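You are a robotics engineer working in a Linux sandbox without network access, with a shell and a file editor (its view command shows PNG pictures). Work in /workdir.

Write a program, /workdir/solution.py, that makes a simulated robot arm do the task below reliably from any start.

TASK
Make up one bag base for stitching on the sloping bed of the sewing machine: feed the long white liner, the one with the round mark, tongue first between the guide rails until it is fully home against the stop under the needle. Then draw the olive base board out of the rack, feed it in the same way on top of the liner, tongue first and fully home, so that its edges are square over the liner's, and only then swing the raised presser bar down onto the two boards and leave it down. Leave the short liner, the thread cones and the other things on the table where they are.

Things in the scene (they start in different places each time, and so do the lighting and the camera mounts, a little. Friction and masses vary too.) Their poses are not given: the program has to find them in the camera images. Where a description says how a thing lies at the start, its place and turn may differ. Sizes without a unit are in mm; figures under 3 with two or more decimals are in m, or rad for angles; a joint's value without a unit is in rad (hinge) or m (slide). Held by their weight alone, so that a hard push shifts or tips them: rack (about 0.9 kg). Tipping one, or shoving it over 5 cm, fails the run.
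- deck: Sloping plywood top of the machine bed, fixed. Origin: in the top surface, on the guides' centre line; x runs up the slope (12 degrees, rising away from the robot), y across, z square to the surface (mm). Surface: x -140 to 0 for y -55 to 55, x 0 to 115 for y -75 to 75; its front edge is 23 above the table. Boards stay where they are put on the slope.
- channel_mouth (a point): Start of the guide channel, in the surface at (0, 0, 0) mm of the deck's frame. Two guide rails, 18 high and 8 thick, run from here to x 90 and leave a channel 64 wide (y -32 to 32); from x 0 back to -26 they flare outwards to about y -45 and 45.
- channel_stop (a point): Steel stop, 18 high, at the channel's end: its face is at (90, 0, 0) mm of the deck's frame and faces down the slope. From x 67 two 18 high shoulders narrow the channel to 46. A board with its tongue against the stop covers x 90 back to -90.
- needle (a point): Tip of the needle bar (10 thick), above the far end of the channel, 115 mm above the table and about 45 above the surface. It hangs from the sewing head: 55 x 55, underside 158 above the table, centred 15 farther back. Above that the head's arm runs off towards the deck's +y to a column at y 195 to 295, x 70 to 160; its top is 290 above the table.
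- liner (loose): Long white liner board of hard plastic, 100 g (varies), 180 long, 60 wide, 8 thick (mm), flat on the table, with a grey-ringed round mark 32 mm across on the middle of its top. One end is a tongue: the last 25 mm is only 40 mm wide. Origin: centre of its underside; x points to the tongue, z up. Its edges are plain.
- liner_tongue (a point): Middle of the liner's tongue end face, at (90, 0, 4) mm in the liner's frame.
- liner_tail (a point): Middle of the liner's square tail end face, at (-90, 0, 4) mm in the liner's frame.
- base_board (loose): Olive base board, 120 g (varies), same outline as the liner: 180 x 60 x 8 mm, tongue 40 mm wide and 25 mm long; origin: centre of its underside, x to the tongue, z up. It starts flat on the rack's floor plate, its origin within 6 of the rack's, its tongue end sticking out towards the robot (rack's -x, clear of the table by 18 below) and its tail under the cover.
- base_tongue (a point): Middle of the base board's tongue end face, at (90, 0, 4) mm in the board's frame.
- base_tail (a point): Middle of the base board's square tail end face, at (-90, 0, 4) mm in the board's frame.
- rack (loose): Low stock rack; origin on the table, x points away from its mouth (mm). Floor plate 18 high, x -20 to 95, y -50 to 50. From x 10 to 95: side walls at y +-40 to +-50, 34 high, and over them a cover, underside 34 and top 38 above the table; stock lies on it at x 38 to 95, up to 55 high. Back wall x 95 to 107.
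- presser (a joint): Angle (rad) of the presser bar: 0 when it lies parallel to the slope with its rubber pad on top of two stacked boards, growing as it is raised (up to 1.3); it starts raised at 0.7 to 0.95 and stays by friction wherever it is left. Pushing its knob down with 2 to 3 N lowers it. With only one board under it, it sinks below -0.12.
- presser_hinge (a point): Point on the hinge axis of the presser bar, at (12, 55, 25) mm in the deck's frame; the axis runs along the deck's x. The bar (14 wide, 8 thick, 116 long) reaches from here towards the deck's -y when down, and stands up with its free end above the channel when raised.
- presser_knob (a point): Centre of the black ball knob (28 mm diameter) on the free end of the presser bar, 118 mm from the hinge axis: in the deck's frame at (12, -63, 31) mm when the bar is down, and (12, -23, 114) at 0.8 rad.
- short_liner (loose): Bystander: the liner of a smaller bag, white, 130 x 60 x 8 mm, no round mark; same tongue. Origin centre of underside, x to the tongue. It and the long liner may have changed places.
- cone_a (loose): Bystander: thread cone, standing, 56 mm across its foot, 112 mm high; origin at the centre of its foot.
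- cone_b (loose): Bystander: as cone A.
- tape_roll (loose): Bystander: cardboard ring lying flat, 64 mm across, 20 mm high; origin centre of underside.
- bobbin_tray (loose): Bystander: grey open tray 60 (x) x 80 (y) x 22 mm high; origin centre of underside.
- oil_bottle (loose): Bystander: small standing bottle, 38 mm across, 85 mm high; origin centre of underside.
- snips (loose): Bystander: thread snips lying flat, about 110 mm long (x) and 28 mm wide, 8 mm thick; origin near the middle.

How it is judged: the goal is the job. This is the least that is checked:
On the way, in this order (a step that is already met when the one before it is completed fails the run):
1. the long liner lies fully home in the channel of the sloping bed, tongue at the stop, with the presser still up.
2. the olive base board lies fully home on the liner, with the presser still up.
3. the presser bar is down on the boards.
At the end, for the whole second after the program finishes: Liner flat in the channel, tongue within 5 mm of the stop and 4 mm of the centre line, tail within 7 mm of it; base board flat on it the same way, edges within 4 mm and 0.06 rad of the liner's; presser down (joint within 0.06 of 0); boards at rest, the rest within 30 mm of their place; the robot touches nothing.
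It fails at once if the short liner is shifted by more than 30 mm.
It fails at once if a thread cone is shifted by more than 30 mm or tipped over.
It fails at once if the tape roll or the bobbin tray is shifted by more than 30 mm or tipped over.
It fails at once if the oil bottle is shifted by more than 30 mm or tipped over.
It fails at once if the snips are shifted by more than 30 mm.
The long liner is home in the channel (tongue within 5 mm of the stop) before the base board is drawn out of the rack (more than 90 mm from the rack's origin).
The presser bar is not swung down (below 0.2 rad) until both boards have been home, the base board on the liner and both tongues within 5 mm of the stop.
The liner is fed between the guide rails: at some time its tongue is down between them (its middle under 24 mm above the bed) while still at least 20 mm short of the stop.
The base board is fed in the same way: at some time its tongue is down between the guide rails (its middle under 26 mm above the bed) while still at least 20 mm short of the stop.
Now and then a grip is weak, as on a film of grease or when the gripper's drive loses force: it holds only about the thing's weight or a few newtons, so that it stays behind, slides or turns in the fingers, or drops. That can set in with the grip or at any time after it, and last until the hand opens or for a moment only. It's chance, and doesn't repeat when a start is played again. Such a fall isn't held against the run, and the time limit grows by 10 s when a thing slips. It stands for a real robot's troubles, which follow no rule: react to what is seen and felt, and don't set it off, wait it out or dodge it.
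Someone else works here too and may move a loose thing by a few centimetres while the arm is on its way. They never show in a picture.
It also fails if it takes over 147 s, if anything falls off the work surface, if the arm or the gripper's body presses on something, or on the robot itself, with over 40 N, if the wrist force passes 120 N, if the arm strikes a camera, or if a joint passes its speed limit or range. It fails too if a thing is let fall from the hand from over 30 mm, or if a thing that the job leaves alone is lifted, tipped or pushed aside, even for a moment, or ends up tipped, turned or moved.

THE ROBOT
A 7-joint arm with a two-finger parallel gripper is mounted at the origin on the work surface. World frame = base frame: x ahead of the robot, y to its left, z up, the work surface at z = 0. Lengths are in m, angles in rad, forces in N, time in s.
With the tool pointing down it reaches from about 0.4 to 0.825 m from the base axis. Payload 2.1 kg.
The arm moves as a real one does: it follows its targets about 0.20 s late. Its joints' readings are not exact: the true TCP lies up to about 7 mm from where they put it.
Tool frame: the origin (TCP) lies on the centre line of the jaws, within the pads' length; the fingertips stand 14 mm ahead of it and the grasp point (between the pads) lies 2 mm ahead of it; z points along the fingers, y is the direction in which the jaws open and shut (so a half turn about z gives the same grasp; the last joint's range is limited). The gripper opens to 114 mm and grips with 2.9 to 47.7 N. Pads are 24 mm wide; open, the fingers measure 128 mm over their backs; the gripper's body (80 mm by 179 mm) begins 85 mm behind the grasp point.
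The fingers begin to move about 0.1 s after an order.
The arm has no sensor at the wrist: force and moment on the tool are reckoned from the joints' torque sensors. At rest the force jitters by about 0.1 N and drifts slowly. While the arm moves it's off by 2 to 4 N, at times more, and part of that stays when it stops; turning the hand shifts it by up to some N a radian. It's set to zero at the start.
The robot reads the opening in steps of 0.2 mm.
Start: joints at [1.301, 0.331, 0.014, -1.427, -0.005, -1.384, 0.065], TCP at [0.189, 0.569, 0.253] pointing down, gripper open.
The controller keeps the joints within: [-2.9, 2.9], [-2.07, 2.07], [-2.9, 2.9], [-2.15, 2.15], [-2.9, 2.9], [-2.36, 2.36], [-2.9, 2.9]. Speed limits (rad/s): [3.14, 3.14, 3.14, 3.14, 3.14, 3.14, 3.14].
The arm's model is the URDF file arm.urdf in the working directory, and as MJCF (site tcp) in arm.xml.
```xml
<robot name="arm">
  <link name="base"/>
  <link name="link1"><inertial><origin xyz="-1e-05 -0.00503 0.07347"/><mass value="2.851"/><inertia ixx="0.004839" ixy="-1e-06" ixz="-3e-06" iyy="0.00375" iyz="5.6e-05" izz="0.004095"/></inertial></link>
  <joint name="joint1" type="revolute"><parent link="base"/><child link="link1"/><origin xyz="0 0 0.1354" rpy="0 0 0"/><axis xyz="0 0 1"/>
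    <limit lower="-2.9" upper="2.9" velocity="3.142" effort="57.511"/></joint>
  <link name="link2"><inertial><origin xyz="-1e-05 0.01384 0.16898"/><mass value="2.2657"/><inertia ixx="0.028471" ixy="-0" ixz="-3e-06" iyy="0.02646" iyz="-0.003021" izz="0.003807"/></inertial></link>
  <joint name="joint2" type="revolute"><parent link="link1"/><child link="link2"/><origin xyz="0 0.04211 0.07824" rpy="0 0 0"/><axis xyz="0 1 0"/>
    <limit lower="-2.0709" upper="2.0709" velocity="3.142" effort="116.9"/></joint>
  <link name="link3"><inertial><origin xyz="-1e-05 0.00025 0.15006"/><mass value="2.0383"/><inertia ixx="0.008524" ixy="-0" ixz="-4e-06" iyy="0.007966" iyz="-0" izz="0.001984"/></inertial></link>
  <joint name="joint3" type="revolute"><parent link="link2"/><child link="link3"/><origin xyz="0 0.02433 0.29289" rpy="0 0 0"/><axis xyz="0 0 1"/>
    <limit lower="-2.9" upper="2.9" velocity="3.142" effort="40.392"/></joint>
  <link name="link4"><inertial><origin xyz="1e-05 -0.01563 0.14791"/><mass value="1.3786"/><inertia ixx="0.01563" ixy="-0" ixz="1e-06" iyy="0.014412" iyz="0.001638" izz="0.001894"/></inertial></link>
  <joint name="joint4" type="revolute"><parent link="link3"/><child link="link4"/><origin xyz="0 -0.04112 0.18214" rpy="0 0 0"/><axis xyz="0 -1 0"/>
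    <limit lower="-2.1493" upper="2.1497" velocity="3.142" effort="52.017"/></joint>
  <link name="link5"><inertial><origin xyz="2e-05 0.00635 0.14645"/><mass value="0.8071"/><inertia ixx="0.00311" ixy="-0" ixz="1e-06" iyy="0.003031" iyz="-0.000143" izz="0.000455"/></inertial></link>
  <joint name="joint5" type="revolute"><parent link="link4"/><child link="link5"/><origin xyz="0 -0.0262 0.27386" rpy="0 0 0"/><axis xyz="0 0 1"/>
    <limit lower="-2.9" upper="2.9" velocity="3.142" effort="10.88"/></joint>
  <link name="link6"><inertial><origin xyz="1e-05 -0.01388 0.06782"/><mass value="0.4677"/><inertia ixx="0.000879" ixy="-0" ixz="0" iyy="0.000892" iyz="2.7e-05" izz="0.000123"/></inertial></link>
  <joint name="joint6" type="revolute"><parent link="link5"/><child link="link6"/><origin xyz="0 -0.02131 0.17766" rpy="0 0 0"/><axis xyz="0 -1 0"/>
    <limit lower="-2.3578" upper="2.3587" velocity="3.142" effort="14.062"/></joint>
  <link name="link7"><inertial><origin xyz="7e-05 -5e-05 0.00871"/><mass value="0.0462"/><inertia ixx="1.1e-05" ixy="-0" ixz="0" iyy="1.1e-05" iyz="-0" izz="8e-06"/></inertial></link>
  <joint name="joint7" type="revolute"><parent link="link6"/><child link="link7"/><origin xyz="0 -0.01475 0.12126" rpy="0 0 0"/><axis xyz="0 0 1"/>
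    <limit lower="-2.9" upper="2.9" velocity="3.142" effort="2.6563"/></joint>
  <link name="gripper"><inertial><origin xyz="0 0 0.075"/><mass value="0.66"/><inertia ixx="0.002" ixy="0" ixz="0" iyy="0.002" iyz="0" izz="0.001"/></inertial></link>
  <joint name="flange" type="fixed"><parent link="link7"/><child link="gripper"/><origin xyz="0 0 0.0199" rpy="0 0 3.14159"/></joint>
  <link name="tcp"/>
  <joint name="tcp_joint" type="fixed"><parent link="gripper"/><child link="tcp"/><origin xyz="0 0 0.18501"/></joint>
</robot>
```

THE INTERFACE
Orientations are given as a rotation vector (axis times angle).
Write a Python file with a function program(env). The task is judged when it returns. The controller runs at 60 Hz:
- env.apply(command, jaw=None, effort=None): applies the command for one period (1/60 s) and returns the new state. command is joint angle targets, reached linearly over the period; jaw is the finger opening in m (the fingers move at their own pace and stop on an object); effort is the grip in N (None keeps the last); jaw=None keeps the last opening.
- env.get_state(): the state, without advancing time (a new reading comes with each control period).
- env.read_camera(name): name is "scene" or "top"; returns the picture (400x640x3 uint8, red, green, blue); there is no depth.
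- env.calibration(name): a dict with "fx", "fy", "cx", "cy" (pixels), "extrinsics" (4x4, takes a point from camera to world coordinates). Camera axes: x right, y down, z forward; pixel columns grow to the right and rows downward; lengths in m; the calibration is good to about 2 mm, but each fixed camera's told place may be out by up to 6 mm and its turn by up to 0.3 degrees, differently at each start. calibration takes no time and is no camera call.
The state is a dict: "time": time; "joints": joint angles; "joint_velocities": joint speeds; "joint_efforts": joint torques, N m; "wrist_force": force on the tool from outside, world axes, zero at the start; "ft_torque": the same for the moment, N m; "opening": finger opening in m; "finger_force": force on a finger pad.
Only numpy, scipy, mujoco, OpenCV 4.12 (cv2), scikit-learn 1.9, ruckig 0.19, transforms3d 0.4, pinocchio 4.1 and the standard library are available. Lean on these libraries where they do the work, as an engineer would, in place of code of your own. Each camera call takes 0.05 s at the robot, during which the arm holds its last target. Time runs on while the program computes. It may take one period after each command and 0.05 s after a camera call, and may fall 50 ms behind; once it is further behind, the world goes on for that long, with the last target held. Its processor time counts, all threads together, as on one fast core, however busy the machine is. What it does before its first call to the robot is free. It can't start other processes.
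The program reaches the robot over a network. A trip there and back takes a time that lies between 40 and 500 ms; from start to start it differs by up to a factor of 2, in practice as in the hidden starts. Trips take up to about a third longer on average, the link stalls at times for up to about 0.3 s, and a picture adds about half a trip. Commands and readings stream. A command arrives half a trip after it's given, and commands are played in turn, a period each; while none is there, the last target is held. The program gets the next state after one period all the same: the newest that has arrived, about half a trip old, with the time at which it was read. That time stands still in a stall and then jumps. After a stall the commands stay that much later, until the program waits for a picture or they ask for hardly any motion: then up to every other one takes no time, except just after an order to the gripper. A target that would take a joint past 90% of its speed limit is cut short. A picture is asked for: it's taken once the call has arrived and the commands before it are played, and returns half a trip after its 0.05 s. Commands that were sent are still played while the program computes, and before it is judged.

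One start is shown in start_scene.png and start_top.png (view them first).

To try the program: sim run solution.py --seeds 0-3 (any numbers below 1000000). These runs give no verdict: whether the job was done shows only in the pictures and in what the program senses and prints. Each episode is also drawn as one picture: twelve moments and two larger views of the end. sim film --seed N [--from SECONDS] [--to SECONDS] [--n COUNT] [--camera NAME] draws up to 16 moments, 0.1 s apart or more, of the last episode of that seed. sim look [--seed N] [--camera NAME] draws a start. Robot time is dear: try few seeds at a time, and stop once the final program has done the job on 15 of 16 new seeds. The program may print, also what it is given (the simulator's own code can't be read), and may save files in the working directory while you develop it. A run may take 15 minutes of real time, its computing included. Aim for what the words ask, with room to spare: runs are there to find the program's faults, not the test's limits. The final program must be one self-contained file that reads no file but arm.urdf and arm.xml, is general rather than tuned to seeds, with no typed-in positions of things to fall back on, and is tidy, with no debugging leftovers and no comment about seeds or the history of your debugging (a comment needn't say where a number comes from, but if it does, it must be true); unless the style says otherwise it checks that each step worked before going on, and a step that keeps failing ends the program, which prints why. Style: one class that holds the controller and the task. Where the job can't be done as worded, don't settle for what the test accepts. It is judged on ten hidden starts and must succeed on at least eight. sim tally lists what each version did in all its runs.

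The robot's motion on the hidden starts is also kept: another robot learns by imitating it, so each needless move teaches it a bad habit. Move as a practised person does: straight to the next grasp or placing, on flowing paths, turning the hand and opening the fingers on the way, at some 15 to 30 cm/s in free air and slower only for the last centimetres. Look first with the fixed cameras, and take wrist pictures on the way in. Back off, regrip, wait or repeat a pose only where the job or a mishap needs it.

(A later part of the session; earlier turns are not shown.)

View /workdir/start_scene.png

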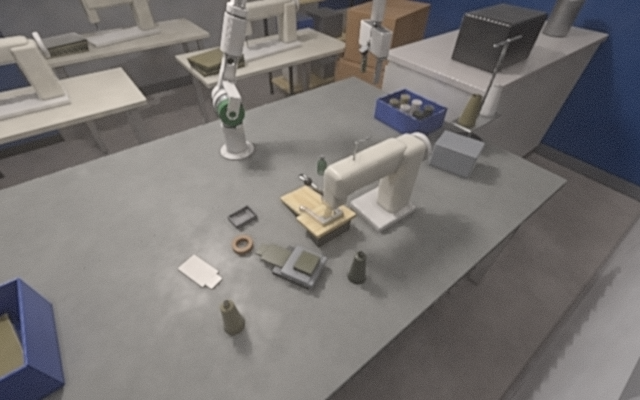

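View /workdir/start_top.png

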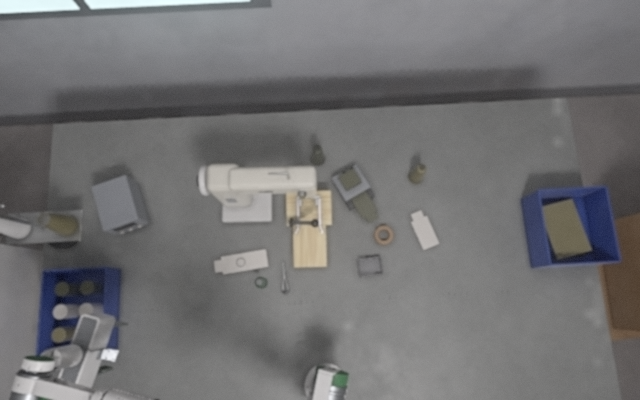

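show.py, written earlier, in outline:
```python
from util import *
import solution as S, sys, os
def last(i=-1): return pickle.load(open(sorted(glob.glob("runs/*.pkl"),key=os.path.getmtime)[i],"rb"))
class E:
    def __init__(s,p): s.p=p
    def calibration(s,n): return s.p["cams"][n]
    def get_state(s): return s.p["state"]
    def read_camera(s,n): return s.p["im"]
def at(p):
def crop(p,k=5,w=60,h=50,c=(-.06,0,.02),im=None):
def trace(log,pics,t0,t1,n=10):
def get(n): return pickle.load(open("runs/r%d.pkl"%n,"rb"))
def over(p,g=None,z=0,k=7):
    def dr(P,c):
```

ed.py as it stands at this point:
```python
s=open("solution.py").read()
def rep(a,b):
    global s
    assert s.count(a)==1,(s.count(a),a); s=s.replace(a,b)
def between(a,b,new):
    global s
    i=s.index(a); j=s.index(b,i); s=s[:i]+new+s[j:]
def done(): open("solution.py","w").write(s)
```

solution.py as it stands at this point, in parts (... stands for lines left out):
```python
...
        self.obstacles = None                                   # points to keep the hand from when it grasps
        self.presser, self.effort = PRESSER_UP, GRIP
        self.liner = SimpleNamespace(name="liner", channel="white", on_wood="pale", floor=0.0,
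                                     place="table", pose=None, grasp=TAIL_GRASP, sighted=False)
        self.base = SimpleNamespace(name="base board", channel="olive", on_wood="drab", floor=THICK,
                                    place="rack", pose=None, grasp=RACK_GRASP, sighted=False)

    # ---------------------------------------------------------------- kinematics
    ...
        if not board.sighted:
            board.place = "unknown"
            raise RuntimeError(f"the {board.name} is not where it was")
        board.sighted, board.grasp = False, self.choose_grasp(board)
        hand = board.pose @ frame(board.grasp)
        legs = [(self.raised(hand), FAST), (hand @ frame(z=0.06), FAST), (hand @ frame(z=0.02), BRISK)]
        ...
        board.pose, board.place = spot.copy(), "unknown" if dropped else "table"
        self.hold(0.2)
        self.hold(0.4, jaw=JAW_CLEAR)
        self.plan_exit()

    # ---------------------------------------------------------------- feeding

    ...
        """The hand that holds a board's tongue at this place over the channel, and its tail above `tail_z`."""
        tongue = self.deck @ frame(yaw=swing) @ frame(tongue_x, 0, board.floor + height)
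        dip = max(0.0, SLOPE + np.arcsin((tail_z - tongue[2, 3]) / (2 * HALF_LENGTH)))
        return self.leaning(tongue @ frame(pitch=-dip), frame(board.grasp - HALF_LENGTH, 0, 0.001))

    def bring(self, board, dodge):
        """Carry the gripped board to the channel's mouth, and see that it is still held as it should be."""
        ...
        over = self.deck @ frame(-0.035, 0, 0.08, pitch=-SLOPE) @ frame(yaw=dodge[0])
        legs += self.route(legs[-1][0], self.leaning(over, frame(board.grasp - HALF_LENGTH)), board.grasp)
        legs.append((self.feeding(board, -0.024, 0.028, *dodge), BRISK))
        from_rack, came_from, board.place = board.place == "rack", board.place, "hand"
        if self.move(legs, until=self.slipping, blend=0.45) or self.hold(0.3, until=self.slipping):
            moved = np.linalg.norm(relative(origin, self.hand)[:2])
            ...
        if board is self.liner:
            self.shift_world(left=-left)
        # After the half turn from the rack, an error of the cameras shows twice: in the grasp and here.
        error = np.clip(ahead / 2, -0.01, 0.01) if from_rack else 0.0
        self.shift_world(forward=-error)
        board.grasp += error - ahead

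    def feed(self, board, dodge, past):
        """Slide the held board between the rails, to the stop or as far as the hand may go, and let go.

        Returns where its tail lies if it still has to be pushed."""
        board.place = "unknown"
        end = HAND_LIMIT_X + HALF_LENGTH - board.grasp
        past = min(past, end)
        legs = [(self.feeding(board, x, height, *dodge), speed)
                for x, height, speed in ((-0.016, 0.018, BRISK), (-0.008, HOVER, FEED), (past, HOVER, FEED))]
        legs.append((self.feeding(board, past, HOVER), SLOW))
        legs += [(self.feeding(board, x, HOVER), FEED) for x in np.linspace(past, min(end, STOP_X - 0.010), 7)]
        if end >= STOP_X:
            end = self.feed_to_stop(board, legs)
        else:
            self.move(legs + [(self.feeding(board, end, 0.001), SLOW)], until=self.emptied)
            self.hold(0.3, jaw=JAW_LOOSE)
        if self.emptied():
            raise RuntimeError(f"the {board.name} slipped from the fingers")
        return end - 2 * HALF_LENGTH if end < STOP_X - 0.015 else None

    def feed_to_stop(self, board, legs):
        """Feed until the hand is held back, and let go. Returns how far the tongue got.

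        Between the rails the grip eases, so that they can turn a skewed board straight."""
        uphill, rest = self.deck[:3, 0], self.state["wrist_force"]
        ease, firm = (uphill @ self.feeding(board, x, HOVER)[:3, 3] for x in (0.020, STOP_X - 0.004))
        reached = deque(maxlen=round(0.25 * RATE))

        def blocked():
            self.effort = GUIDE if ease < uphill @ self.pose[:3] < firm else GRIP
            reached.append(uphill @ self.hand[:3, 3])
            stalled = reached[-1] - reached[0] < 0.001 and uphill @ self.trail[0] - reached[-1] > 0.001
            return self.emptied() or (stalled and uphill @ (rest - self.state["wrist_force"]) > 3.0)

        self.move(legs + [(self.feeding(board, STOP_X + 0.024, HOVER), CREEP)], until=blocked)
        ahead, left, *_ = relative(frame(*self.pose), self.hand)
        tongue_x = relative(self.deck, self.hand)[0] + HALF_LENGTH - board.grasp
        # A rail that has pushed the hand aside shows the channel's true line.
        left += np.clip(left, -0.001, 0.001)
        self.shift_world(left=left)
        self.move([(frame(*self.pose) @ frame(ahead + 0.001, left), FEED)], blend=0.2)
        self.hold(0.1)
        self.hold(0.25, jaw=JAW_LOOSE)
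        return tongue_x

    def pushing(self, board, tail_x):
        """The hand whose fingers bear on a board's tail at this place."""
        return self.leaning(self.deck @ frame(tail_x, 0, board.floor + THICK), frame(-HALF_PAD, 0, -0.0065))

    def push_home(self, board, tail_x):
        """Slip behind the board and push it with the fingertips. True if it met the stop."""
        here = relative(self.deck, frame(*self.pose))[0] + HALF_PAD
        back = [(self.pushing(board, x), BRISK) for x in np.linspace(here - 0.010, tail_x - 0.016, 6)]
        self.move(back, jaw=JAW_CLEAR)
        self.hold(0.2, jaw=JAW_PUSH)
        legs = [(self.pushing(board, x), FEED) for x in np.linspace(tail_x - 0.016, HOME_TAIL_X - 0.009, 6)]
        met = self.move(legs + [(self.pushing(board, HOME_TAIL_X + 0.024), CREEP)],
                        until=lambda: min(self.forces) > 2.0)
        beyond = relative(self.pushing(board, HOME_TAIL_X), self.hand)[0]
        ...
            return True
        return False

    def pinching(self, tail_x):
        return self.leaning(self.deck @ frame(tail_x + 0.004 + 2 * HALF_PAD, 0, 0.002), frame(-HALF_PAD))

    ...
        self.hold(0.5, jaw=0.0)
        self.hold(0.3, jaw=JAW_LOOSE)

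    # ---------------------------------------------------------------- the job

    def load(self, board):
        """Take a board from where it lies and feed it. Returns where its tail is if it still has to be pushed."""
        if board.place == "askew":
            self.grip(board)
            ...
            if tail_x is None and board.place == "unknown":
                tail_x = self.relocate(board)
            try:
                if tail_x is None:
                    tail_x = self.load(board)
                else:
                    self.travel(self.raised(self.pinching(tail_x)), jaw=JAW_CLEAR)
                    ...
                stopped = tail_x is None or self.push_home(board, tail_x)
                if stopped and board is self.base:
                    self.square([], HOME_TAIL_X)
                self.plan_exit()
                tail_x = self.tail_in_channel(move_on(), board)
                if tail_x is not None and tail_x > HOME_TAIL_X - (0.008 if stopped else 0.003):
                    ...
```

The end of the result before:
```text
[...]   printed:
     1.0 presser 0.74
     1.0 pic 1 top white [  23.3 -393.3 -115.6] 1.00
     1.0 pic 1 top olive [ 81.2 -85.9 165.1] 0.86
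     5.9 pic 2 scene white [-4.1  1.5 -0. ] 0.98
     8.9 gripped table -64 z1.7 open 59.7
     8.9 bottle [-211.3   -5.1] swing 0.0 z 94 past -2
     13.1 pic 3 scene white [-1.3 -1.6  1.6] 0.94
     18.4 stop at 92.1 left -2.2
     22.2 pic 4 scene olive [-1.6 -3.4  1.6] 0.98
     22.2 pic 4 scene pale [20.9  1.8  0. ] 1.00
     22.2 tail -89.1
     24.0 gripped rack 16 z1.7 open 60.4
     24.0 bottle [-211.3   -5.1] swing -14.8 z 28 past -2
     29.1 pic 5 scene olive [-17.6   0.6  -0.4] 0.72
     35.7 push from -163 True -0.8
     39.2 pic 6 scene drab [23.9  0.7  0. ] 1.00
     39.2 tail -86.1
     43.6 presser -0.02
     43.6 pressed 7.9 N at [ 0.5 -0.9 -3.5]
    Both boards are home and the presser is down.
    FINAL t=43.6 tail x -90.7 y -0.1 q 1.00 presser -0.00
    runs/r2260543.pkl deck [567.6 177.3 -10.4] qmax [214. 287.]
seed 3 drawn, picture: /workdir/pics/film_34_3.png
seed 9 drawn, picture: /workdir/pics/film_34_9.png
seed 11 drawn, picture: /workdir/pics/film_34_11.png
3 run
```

```bash
cd /workdir && sim tally | tail -2; sim film --seed 11 --from 12 --to 32 --n 16 --camera scene; cat > c3.py <<'E'
from show import *
log,pics=get(2260543); p=pics[5]
log2,pics2=get(2260502)
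grid([over(p,.016),over(pics[3],-.064),over(pics[-1],None,.008),over(pics2[-1],None,.008)],2)
E
python c3.py
```

View /workdir/pics/a.png

View /workdir/pics/film_34_11.png

```text
version 11, dev.py: 3 runs, on seeds 3,9,11; peak wrist force 21 N, highest fall 0 mm, largest shift of a thing to be left alone 10 mm
The program as it stands hasn't run.
picture: /workdir/pics/part_3_11.png
```

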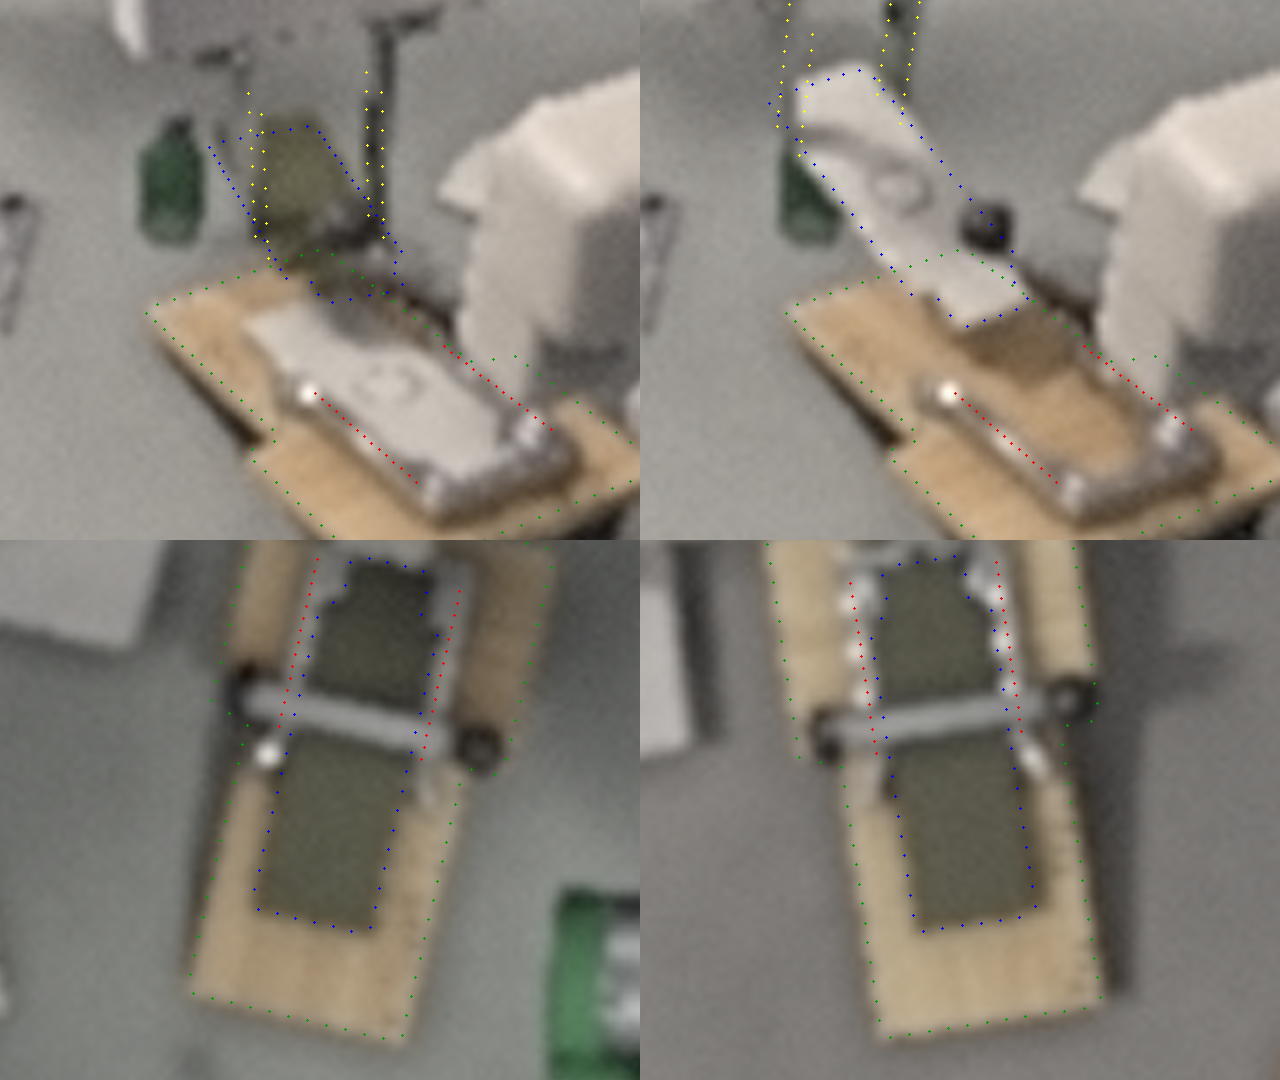

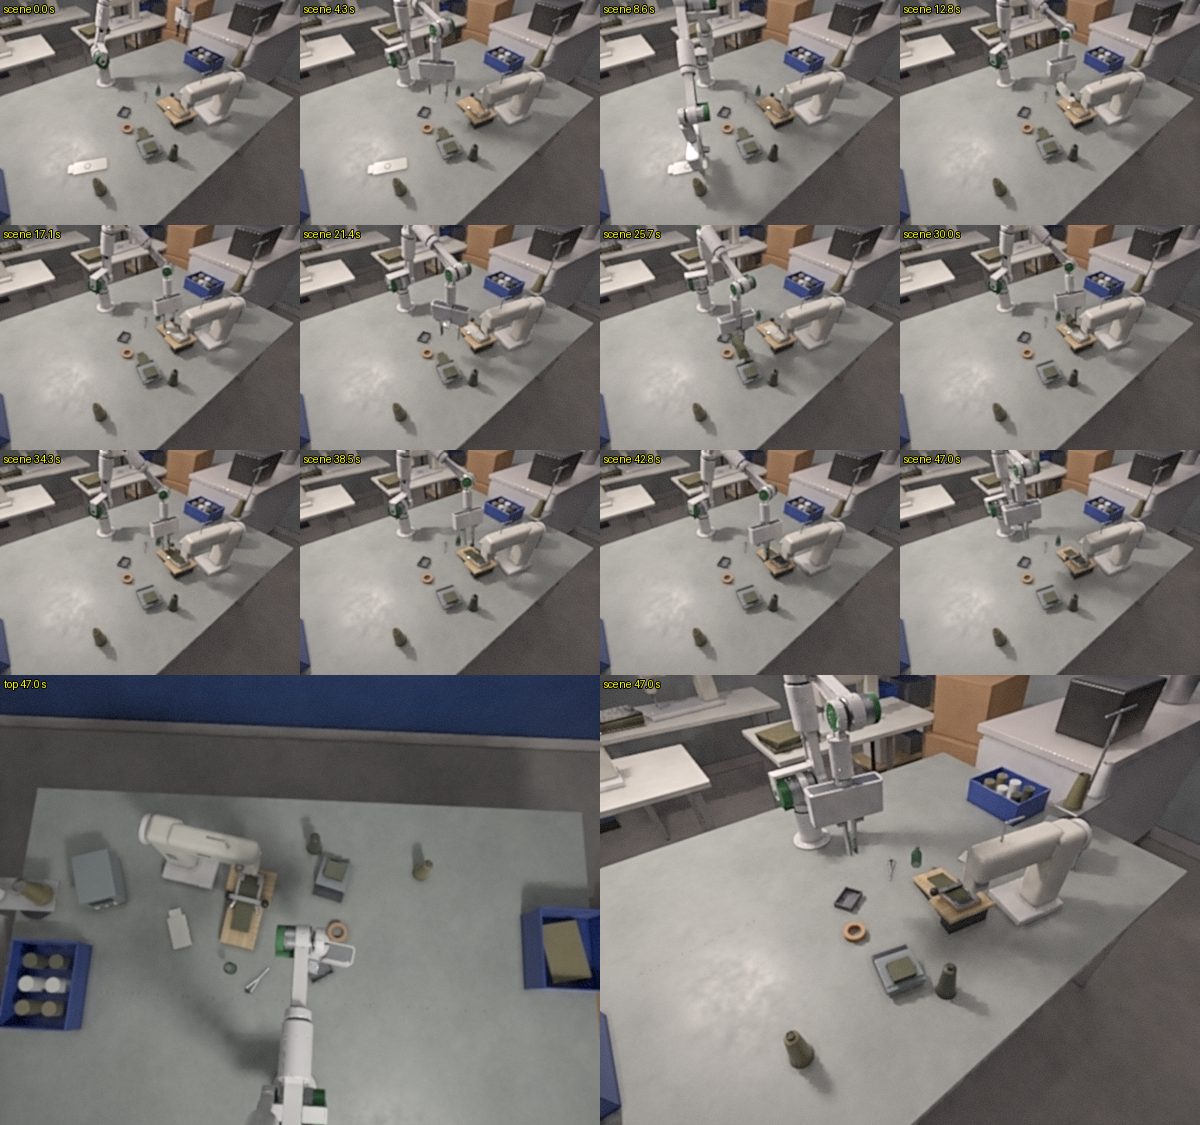

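```bash
cd /workdir && cat > c4.py <<'E'
from show import *
rows=[]
for n in (2260517,2260543):
    log,pics=get(n); m=at(pics[-1]); b=S.transform(m.machine,[-.205,.02,.04]); r=[]
    for p in pics:
        u=m.project(p["name"],b).astype(int)
        o=cv2.resize(p["im"][u[1]-30:u[1]+30,u[0]-26:u[0]+26],None,fx=4,fy=4,interpolation=cv2.INTER_CUBIC)
        o[::2,104]=255,0,0; o[120,::2]=255,0,0
        cv2.putText(o,"%.1f"%p["state"]["time"],(5,20),0,.6,(255,255,0),2); r.append(o)
    rows+=r
grid(rows,9)
log,pics=get(2260517); trace(log,pics,27.5,33,10)
E
python c4.py
```

View /workdir/pics/a.png

```text
27.52 [-118.1 -189.3   98.5  -74.6   -3.2] [-127.7 -330.6  100.8 -134.     8.5] [-2.8 -2.6 -3.3] 59.5 40.0 1.21
27.69 [-115.9 -151.4   97.8  -58.6   -6.3] [-125.3 -292.9  100.2 -117.8    5.7] [-2.3 -3.5 -2.5] 59.5 40.0 1.20
27.86 [-113.7 -113.5   97.2  -42.4   -8.9] [-122.9 -255.2   99.5 -101.6    2.5] [-1.  -3.9 -2.4] 59.5 40.0 1.19
28.01 [-111.5  -75.7   96.6  -26.1  -10.8] [-120.8 -221.2   98.9  -87.3   -0.6] [-1.8 -3.1 -3.6] 59.5 40.0 1.16
28.12 [-109.3  -38.    95.8   -9.7  -11.8] [-119.  -196.7   98.4  -76.9   -2.8] [-1.5 -3.6 -2.4] 59.5 40.0 1.18
28.35 [-106.5  -11.2   87.8    2.2  -10.4] [-118.7 -144.4   97.6  -54.7   -7.1] [-1.4 -3.4 -2.4] 59.5 40.0 1.20
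28.52 [-102.5   -6.7   65.1    4.4   -5.7] [-115.1 -104.8   96.8  -37.5   -9.6] [ 0.  -2.4 -3.3] 59.5 40.0 1.19
28.67 [-99.   -7.3  43.4   4.4  -1.3] [-113.1  -72.9   96.3  -23.7  -11.1] [-1.  -3.  -2.2] 59.5 40.0 1.23
28.86 [-98.   -7.5  37.1   4.4  -0. ] [-110.2  -33.    93.1   -6.2  -11.5] [-0.2 -2.9 -2.7] 59.5 40.0 0.84
28.99 [-98.   -7.5  37.1   4.4  -0. ] [-104.5  -15.6   84.2    0.9   -9.2] [ 0.5 -1.7 -1.1] 59.5 40.0 0.68
29.18 [-98.   -7.5  37.1   4.4  -0. ] [-103.   -11.5   59.5    3.9   -4.8] [-0.5 -0.5 -2.8] 59.5 40.0 0.79
29.98 [-96.5  -7.4  35.5   4.4  -0. ] [-98.1  -7.7  37.1   4.4  -0. ] [ 0.4 -1.5 -1. ] 59.5 40.0 0.00
30.18 [-87.3  -6.7  24.2   4.4  -0.3] [-98.   -7.6  37.1   4.4  -0. ] [ 0.5 -1.6 -0.7] 59.5 40.0 0.00
30.35 [-78.   -6.   15.    4.4  -0.7] [-98.   -7.6  37.1   4.4  -0. ] [ 0.5 -1.7 -0.8] 59.5 40.0 0.00
30.48 [-67.9  -3.7  13.2   3.1  -0.2] [-98.   -7.5  37.    4.4  -0. ] [ 0.5 -1.8 -0.9] 59.5 40.0 0.00
30.68 [-60.2  -0.2  12.9   0.2  -0. ] [-97.7  -7.7  32.1   4.5  -0.3] [-1.2 -1.3 -0.8] 59.5 40.0 0.15
30.84 [-49.6   0.   11.8   0.   -0. ] [-88.3  -6.6  22.7   4.5  -0.5] [-1.6 -1.5 -0.9] 59.5 40.0 0.21
30.93 [-47.7  -0.   10.    0.   -0. ] [-83.2  -6.3  18.4   4.5  -0.7] [-1.  -1.3 -1.2] 59.5 40.0 0.17
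31.18 [-47.7  -0.    9.9   0.   -0. ] [-67.7  -3.7  13.3   2.2  -0.2] [-0.6 -2.2 -2.3] 59.5 40.0 0.32
31.35 [-47.7  -0.    9.9   0.   -0. ] [-58.1   0.5  13.    0.4   0. ] [-2.3 -1.8 -2.5] 59.5 40.0 0.15
31.46 [-49.8  -0.    9.8   0.   -0. ] [-52.1   0.7  12.2   0.1   0.1] [-1.3 -1.2 -2.3] 59.5 40.0 0.10
31.68 [-69.    0.    9.5  -0.   -0. ] [-47.2  -0.9  10.4  -0.2   0.1] [-1.2 -1.1 -0.7] 64.9 0.0 0.02
31.84 [-95.6  -0.    9.4  -0.   -0.1] [-47.1  -0.2  10.3  -0.1   0.1] [-1.1 -1.9 -0.6] 75.5 0.0 0.00
32.02 [-122.3   -0.     9.9    0.    -2.1] [-47.2  -0.1  10.2  -0.1   0. ] [-0.7 -1.7 -0.7] 84.7 0.0 0.00
32.18 [-149.     0.    10.8    0.    -6.2] [-55.2  -0.3   8.9  -0.2  -0. ] [ 1.  -0.6 -1.5] 87.9 0.0 0.24
32.35 [-174.1    0.    11.7   -0.   -10.6] [-76.9  -0.    8.9  -0.1  -0.1] [ 0.4 -2.4 -1.1] 88.1 0.0 0.34
32.45 [-183.3    0.    12.1    0.   -12.2] [-92.3   0.3   9.1  -0.   -0.3] [ 0.6 -1.7 -1.2] 88.1 0.0 0.29
32.67 [-183.4    0.    12.1   -0.   -12.2] [-128.1    1.    10.     0.1   -3.3] [ 0.7 -1.8 -0.6] 88.1 0.0 0.31
32.80 [-183.1    0.    12.1    0.   -12.2] [-147.7    0.7   10.6    0.1   -6.2] [ 1.  -2.  -1.3] 88.1 0.0 0.36
```

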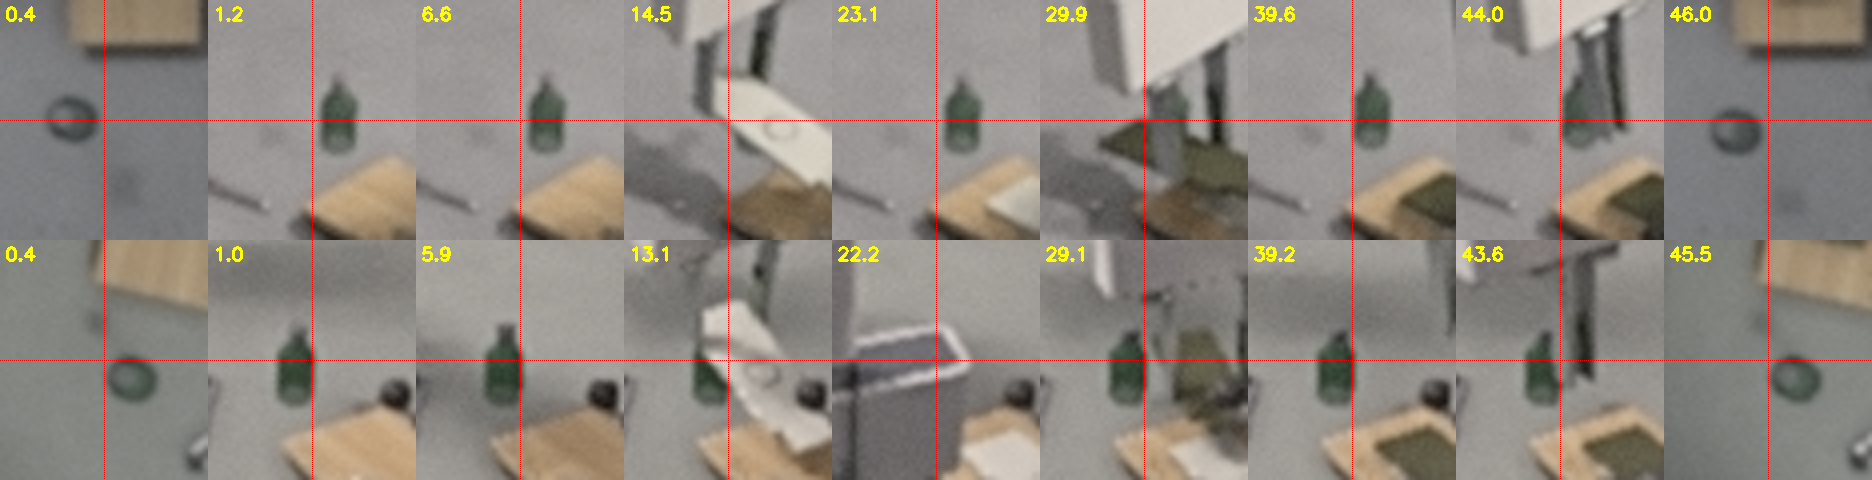

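```bash
cd /workdir && cp solution.py v11.py && cat > e1.py <<'E'
from ed import *
rep('''place="table", pose=None, grasp=TAIL_GRASP, sighted=False)''','''place="table", pose=None, grasp=TAIL_GRASP, lean=0.0, sighted=False)''')
rep('''place="rack", pose=None, grasp=RACK_GRASP, sighted=False)''','''place="rack", pose=None, grasp=RACK_GRASP, lean=0.0, sighted=False)''')
rep("board.sighted, board.grasp = False, self.choose_grasp(board)","board.sighted, board.grasp, board.lean = False, self.choose_grasp(board), 0.0")
rep('''        return self.leaning(tongue @ frame(pitch=-dip), frame(board.grasp - HALF_LENGTH, 0, 0.001))
''','''        grip = frame(board.grasp - HALF_LENGTH + HALF_PAD, 0, 0.001, pitch=-board.lean) @ frame(-HALF_PAD)
        return self.leaning(tongue @ frame(pitch=-dip), grip)
''')
rep('''from_rack, came_from, board.place = board.place == "rack", board.place, "hand"''','''came_from, board.place = board.place, "hand"''')
rep("if from_rack else 0.0",'if came_from != "table" else 0.0')
between("    def feed(self","    def pushing(",'''    def feed(self, board, dodge, past):
        """Slide the held board between the rails and on to the stop, and let go. True if it met the stop."""
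        board.place = "unknown"
        limit = HAND_LIMIT_X + HALF_LENGTH - board.grasp
        tongue_x = min(past, limit)
        legs = [(self.feeding(board, x, height, *dodge), speed)
                for x, height, speed in ((-0.016, 0.018, BRISK), (-0.008, HOVER, FEED), (tongue_x, HOVER, FEED))]
        legs.append((self.feeding(board, tongue_x, HOVER), SLOW))
        if limit < STOP_X:
            tongue_x = min(limit, 0.040)
            legs += [(self.feeding(board, tongue_x - 0.006, HOVER), FEED)] * (tongue_x - 0.006 > past)
            self.move(legs + [(self.feeding(board, tongue_x, 0.001), SLOW)], until=self.emptied)
            self.hold(0.3, jaw=JAW_LOOSE)
            self.take_tail(board, tongue_x - 2 * HALF_LENGTH)
            legs = []
        return self.feed_to_stop(board, legs, tongue_x)

    def at_tail(self, tail_x, height):
        """The hand with its fingers on either side of a tail that lies at this place on the bed."""
        return self.leaning(self.deck @ frame(tail_x + HALF_LENGTH + TAIL_GRASP + HALF_PAD, 0, height), frame(-HALF_PAD))

    def take_tail(self, board, tail_x):
        """Slide the open fingers along a board that lies in the channel, and close them on its tail."""
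        hand = self.at_tail(tail_x, board.floor + 0.0015)
        self.move([(hand, BRISK)])
        board.grasp, board.lean, self.effort = TAIL_GRASP, -relative(self.deck, hand)[4], PINCH
        self.hold(0.4, jaw=0.0)

    def feed_to_stop(self, board, legs, tongue_x):
        """Run the legs, feed on from `tongue_x` until the hand is held back, and let go. True if by the stop.

        Between the rails the grip eases, so that they can turn a skewed board straight."""
        uphill, rest = self.deck[:3, 0], self.state["wrist_force"]
        ease, firm = (uphill @ self.feeding(board, x, HOVER)[:3, 3] for x in (0.020, STOP_X - 0.004))
        reached = deque(maxlen=round(0.25 * RATE))

        def blocked():
            self.effort = GUIDE if ease < uphill @ self.pose[:3] < firm else GRIP
            reached.append(uphill @ self.hand[:3, 3])
            stalled = abs(reached[-1] - reached[0]) < 0.001 < uphill @ self.trail[0] - reached[-1]
            return self.emptied() or (stalled and uphill @ (rest - self.state["wrist_force"]) > 3.0)

        legs = legs + [(self.feeding(board, x, HOVER), FEED) for x in np.linspace(tongue_x, STOP_X - 0.010, 7)]
        met = self.move(legs + [(self.feeding(board, STOP_X + 0.020, HOVER), CREEP)], until=blocked)
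        if self.emptied():
            raise RuntimeError(f"the {board.name} slipped from the fingers")
        ahead, left, *_ = relative(frame(*self.pose), self.hand)
        met = met and abs(relative(self.feeding(board, STOP_X, HOVER), self.hand)[0]) < 0.015
        # A rail that has pushed the hand aside shows the channel's true line.
        left += np.clip(left, -0.001, 0.001)
        self.shift_world(left=left)
        self.move([(frame(*self.pose) @ frame(ahead + 0.001, left), FEED)], blend=0.2)
        self.hold(0.1)
        self.hold(0.25, jaw=JAW_LOOSE)
        return met

''')
between("    def pinching(","    # ---------------------------------------------------------------- the job",'''    def square(self, tail_x):
        """Pinch the tail of whatever lies in the channel, which brings the edges in line, and let go."""
        self.move([(self.at_tail(tail_x, 0.002), SLOW)], blend=0.25)
        self.hold(0.1)
        self.effort = PINCH
        self.hold(0.5, jaw=0.0)
        self.hold(0.3, jaw=JAW_LOOSE)

    def mend(self, board, tail_x):
        """Go back to a board that lies short in the channel and take it home. True if it met the stop."""
        over = self.at_tail(tail_x, 0.02)
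        self.travel(self.raised(over), jaw=JAW_CLEAR)
        self.move([(over, BRISK)])
        if tail_x < HOME_TAIL_X - 0.025:
            self.take_tail(board, tail_x)
            return self.feed_to_stop(board, [], tail_x + 2 * HALF_LENGTH)
        self.square(tail_x)
        return self.push_home(board, tail_x)

''')
rep("Take a board from where it lies and feed it. Returns where its tail is if it still has to be pushed.","Take a board from where it lies and feed it. True if it met the stop.")
between("                if tail_x is None:\n                    tail_x = self.load","                self.plan_exit()\n                tail_x = self.tail",'''                stopped = self.load(board) if tail_x is None else self.mend(board, tail_x)
                if board is self.base:
                    self.square(HOME_TAIL_X)
''')
done()
E
python e1.py
python - <<'E'
s=open("/workdir/mkdev.sh").read()
i=s.index("    def feed_to_stop"); j=s.index("    def push_home")
s=s[:i]+'''    def feed_to_stop(s,b,l,x):
        s.env.step="feed "+b.name; s.env.t0=len(s.env.log); d=s.deck.copy(); r=super().feed_to_stop(b,l,x); s.env.step=""; s.p("stop",r,"at %.1f left %.1f lean %.1f"%(relative(s.feeding(b,STOP_X,HOVER),frame(*s.pose))[0]*1e3-1,relative(d,s.deck)[1]*1e3,b.lean*57.3)); return r
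'''+s[j:]
open("/workdir/mkdev.sh","w").write(s)
E
./mkdev.sh; sim run dev.py --seeds 3,0,8; sim tally | tail -2
```

```text
seed 3: stopped at 30.15 s: the program stopped with an error, or used up its computing time (30.15 s, 0.24 s of it while the program computed)
  peaks (forces smoothed over 0.04 s; joint_speed as a share of its limit): {'wrist_N': 13.25, 'joint_speed': 0.45}; upsets: ['liner was moved 25 mm at 5.2 s']
  printed:
    Traceback (most recent call last):
      File "/workdir/dev.py", line 991, in program
        r.m.run(); m=r.m; t=m.state["time"]; D0=r.pics[2]; m.presser=0; m.travel(m.raised(m.deck@frame(-.1,-.25,.15),.2)); m.hold(.2); v=m.look("top")
        ~~~~~~~^^
      File "/workdir/dev.py", line 940, in run
        self.make_home(self.base, self.go_over_knob)
        ~~~~~~~~~~~~~~^^^^^^^^^^^^^^^^^^^^^^^^^^^^^^
      File "/workdir/dev.py", line 888, in make_home
        stopped = self.load(board) if tail_x is None else self.mend(board, tail_x)
                  ~~~~~~~~~^^^^^^^
      File "/workdir/dev.py", line 879, in load
        return self.feed(board, dodge, past)
               ~~~~~~~~~^^^^^^^^^^^^^^^^^^^^
      File "/workdir/dev.py", line 780, in feed
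        legs += [(self.feeding(board, tongue_x - 0.006, HOVER), FEED)] * (tongue_x - 0.006 > past)
                ~~~~~~~~~~~~~~~~~~~~~~~~~~~~~~~~~~~~~~~~~~~~~~~~~~~~~~~^~~~~~~~~~~~~~~~~~~~~~~~~~~
    TypeError: can't multiply sequence by non-int of type 'numpy.bool'
     1.2 presser 0.86
     1.2 pic 1 top white [ -68.5 -453.1   88.9] 1.00
     1.2 pic 1 top olive [  14.  -278.5  175.4] 0.98
     6.6 pic 2 scene white [22.5 12.3 -0. ] 1.00
     9.9 gripped table -64 z1.6 open 60.4
     9.9 bottle [-202.3   45.4] swing 0.0 z 94 past 7
     14.5 pic 3 scene white [0.1 3.5 3.6] 0.88
     19.6 stop True at 0.6 left -1.4 lean 0.0
     23.2 pic 4 scene olive [-1.  -0.  -1.7] 0.93
     23.2 pic 4 scene pale [18.2  0.4  0. ] 1.00
     23.2 tail -91.8
     25.2 gripped rack 16 z1.6 open 59.5
     25.2 bottle [-202.3   45.4] swing 4.4 z 28 past 7
     29.9 pic 5 scene olive [-0.3  1.5 -0.1] 0.79
    runs/r2262548.pkl deck [561.  193.6   2. ] qmax [214. 277.]
seed 0: stopped at 27.18 s: the program stopped with an error, or used up its computing time (27.18 s, 0.23 s of it while the program computed)
  peaks (forces smoothed over 0.04 s; joint_speed as a share of its limit): {'wrist_N': 17.29, 'joint_speed': 0.55}
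  printed:
    Traceback (most recent call last):
      File "/workdir/dev.py", line 991, in program
        r.m.run(); m=r.m; t=m.state["time"]; D0=r.pics[2]; m.presser=0; m.travel(m.raised(m.deck@frame(-.1,-.25,.15),.2)); m.hold(.2); v=m.look("top")
        ~~~~~~~^^
      File "/workdir/dev.py", line 940, in run
        self.make_home(self.base, self.go_over_knob)
        ~~~~~~~~~~~~~~^^^^^^^^^^^^^^^^^^^^^^^^^^^^^^
      File "/workdir/dev.py", line 888, in make_home
        stopped = self.load(board) if tail_x is None else self.mend(board, tail_x)
                  ~~~~~~~~~^^^^^^^
      File "/workdir/dev.py", line 879, in load
        return self.feed(board, dodge, past)
               ~~~~~~~~~^^^^^^^^^^^^^^^^^^^^
      File "/workdir/dev.py", line 780, in feed
        legs += [(self.feeding(board, tongue_x - 0.006, HOVER), FEED)] * (tongue_x - 0.006 > past)
                ~~~~~~~~~~~~~~~~~~~~~~~~~~~~~~~~~~~~~~~~~~~~~~~~~~~~~~~^~~~~~~~~~~~~~~~~~~~~~~~~~~
    TypeError: can't multiply sequence by non-int of type 'numpy.bool'
     1.4 presser 0.78
     1.4 pic 1 top white [ 29.5 265.  -88.6] 1.00
     1.4 pic 1 top olive [  33.2 -261.4  177.1] 0.91
     4.7 pic 2 top white [0.7 0.  0. ] 1.00
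     8.3 gripped table -64 z1.6 open 59.7
     8.3 bottle [-215.2  220.1] swing 0.0 z 28 past -8
     12.1 pic 3 scene white [ 5.5 11.5  0.7] 0.93
     16.3 stop True at 0.6 left -0.1 lean 0.0
     19.9 pic 4 scene olive [-2.6  5.  -1.5] 0.98
     19.9 pic 4 scene pale [19.3 -2.1 -0. ] 0.82
     19.9 tail -90.7
     22.1 gripped rack 16 z1.6 open 59.7
     22.1 bottle [-215.2  220.1] swing 0.0 z 28 past -8
     26.9 pic 5 scene olive [-7.3 -4.1  3.2] 0.89
    runs/r2262450.pkl deck [569.   -4.6 -11.2] qmax [214. 276.]
seed 8: stopped at 29.28 s: the program stopped with an error, or used up its computing time (29.28 s, 0.28 s of it while the program computed)
  peaks (forces smoothed over 0.04 s; joint_speed as a share of its limit): {'wrist_N': 17.03, 'joint_speed': 0.49}; upsets: ['liner was moved 16 mm at 5.7 s']
  printed:
    Traceback (most recent call last):
      File "/workdir/dev.py", line 991, in program
        r.m.run(); m=r.m; t=m.state["time"]; D0=r.pics[2]; m.presser=0; m.travel(m.raised(m.deck@frame(-.1,-.25,.15),.2)); m.hold(.2); v=m.look("top")
        ~~~~~~~^^
      File "/workdir/dev.py", line 940, in run
        self.make_home(self.base, self.go_over_knob)
        ~~~~~~~~~~~~~~^^^^^^^^^^^^^^^^^^^^^^^^^^^^^^
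      File "/workdir/dev.py", line 888, in make_home
        stopped = self.load(board) if tail_x is None else self.mend(board, tail_x)
                  ~~~~~~~~~^^^^^^^
      File "/workdir/dev.py", line 879, in load
        return self.feed(board, dodge, past)
               ~~~~~~~~~^^^^^^^^^^^^^^^^^^^^
      File "/workdir/dev.py", line 780, in feed
        legs += [(self.feeding(board, tongue_x - 0.006, HOVER), FEED)] * (tongue_x - 0.006 > past)
                ~~~~~~~~~~~~~~~~~~~~~~~~~~~~~~~~~~~~~~~~~~~~~~~~~~~~~~~^~~~~~~~~~~~~~~~~~~~~~~~~~~
    TypeError: can't multiply sequence by non-int of type 'numpy.bool'
     1.2 presser 0.88
     1.2 pic 1 top white [ -78.4 -383.8   18.9] 1.00
     1.2 pic 1 top olive [  79.1 -228.7  172.3] 1.00
     6.4 pic 2 scene white [16.4 15.9 -0.1] 1.00
     9.7 gripped table -64 z1.4 open 59.7
     9.7 bottle [-150.2  105.9] swing 0.0 z 28 past -8
     14.1 pic 3 scene white [-5.6 -2.4  2.6] 0.81
     18.3 stop True at 0.7 left -2.1 lean 0.0
     22.2 pic 4 scene olive [-0.7 -6.2  1.1] 0.95
     22.2 pic 4 scene pale [21.8  1.5  0. ] 0.97
     22.2 tail -88.2
     24.2 gripped rack 16 z1.4 open 59.8
     24.2 bottle [-150.2  105.9] swing 0.0 z 28 past -8
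     29.0 pic 5 scene olive [ 8.1  1.9 -2.7] 0.69
    runs/r2262482.pkl deck [520.2 170.7   6.6] qmax [214. 285.]
seed 0 drawn, picture: /workdir/pics/film_37_0.png
seed 3 drawn, picture: /workdir/pics/film_37_3.png
seed 8 drawn, picture: /workdir/pics/film_37_8.png
3 run
version 12, dev.py: 3 runs, on seeds 0,3,8; peak wrist force 17 N, highest fall 0 mm, largest shift of a thing to be left alone 0 mm
The program as it stands hasn't run.
```

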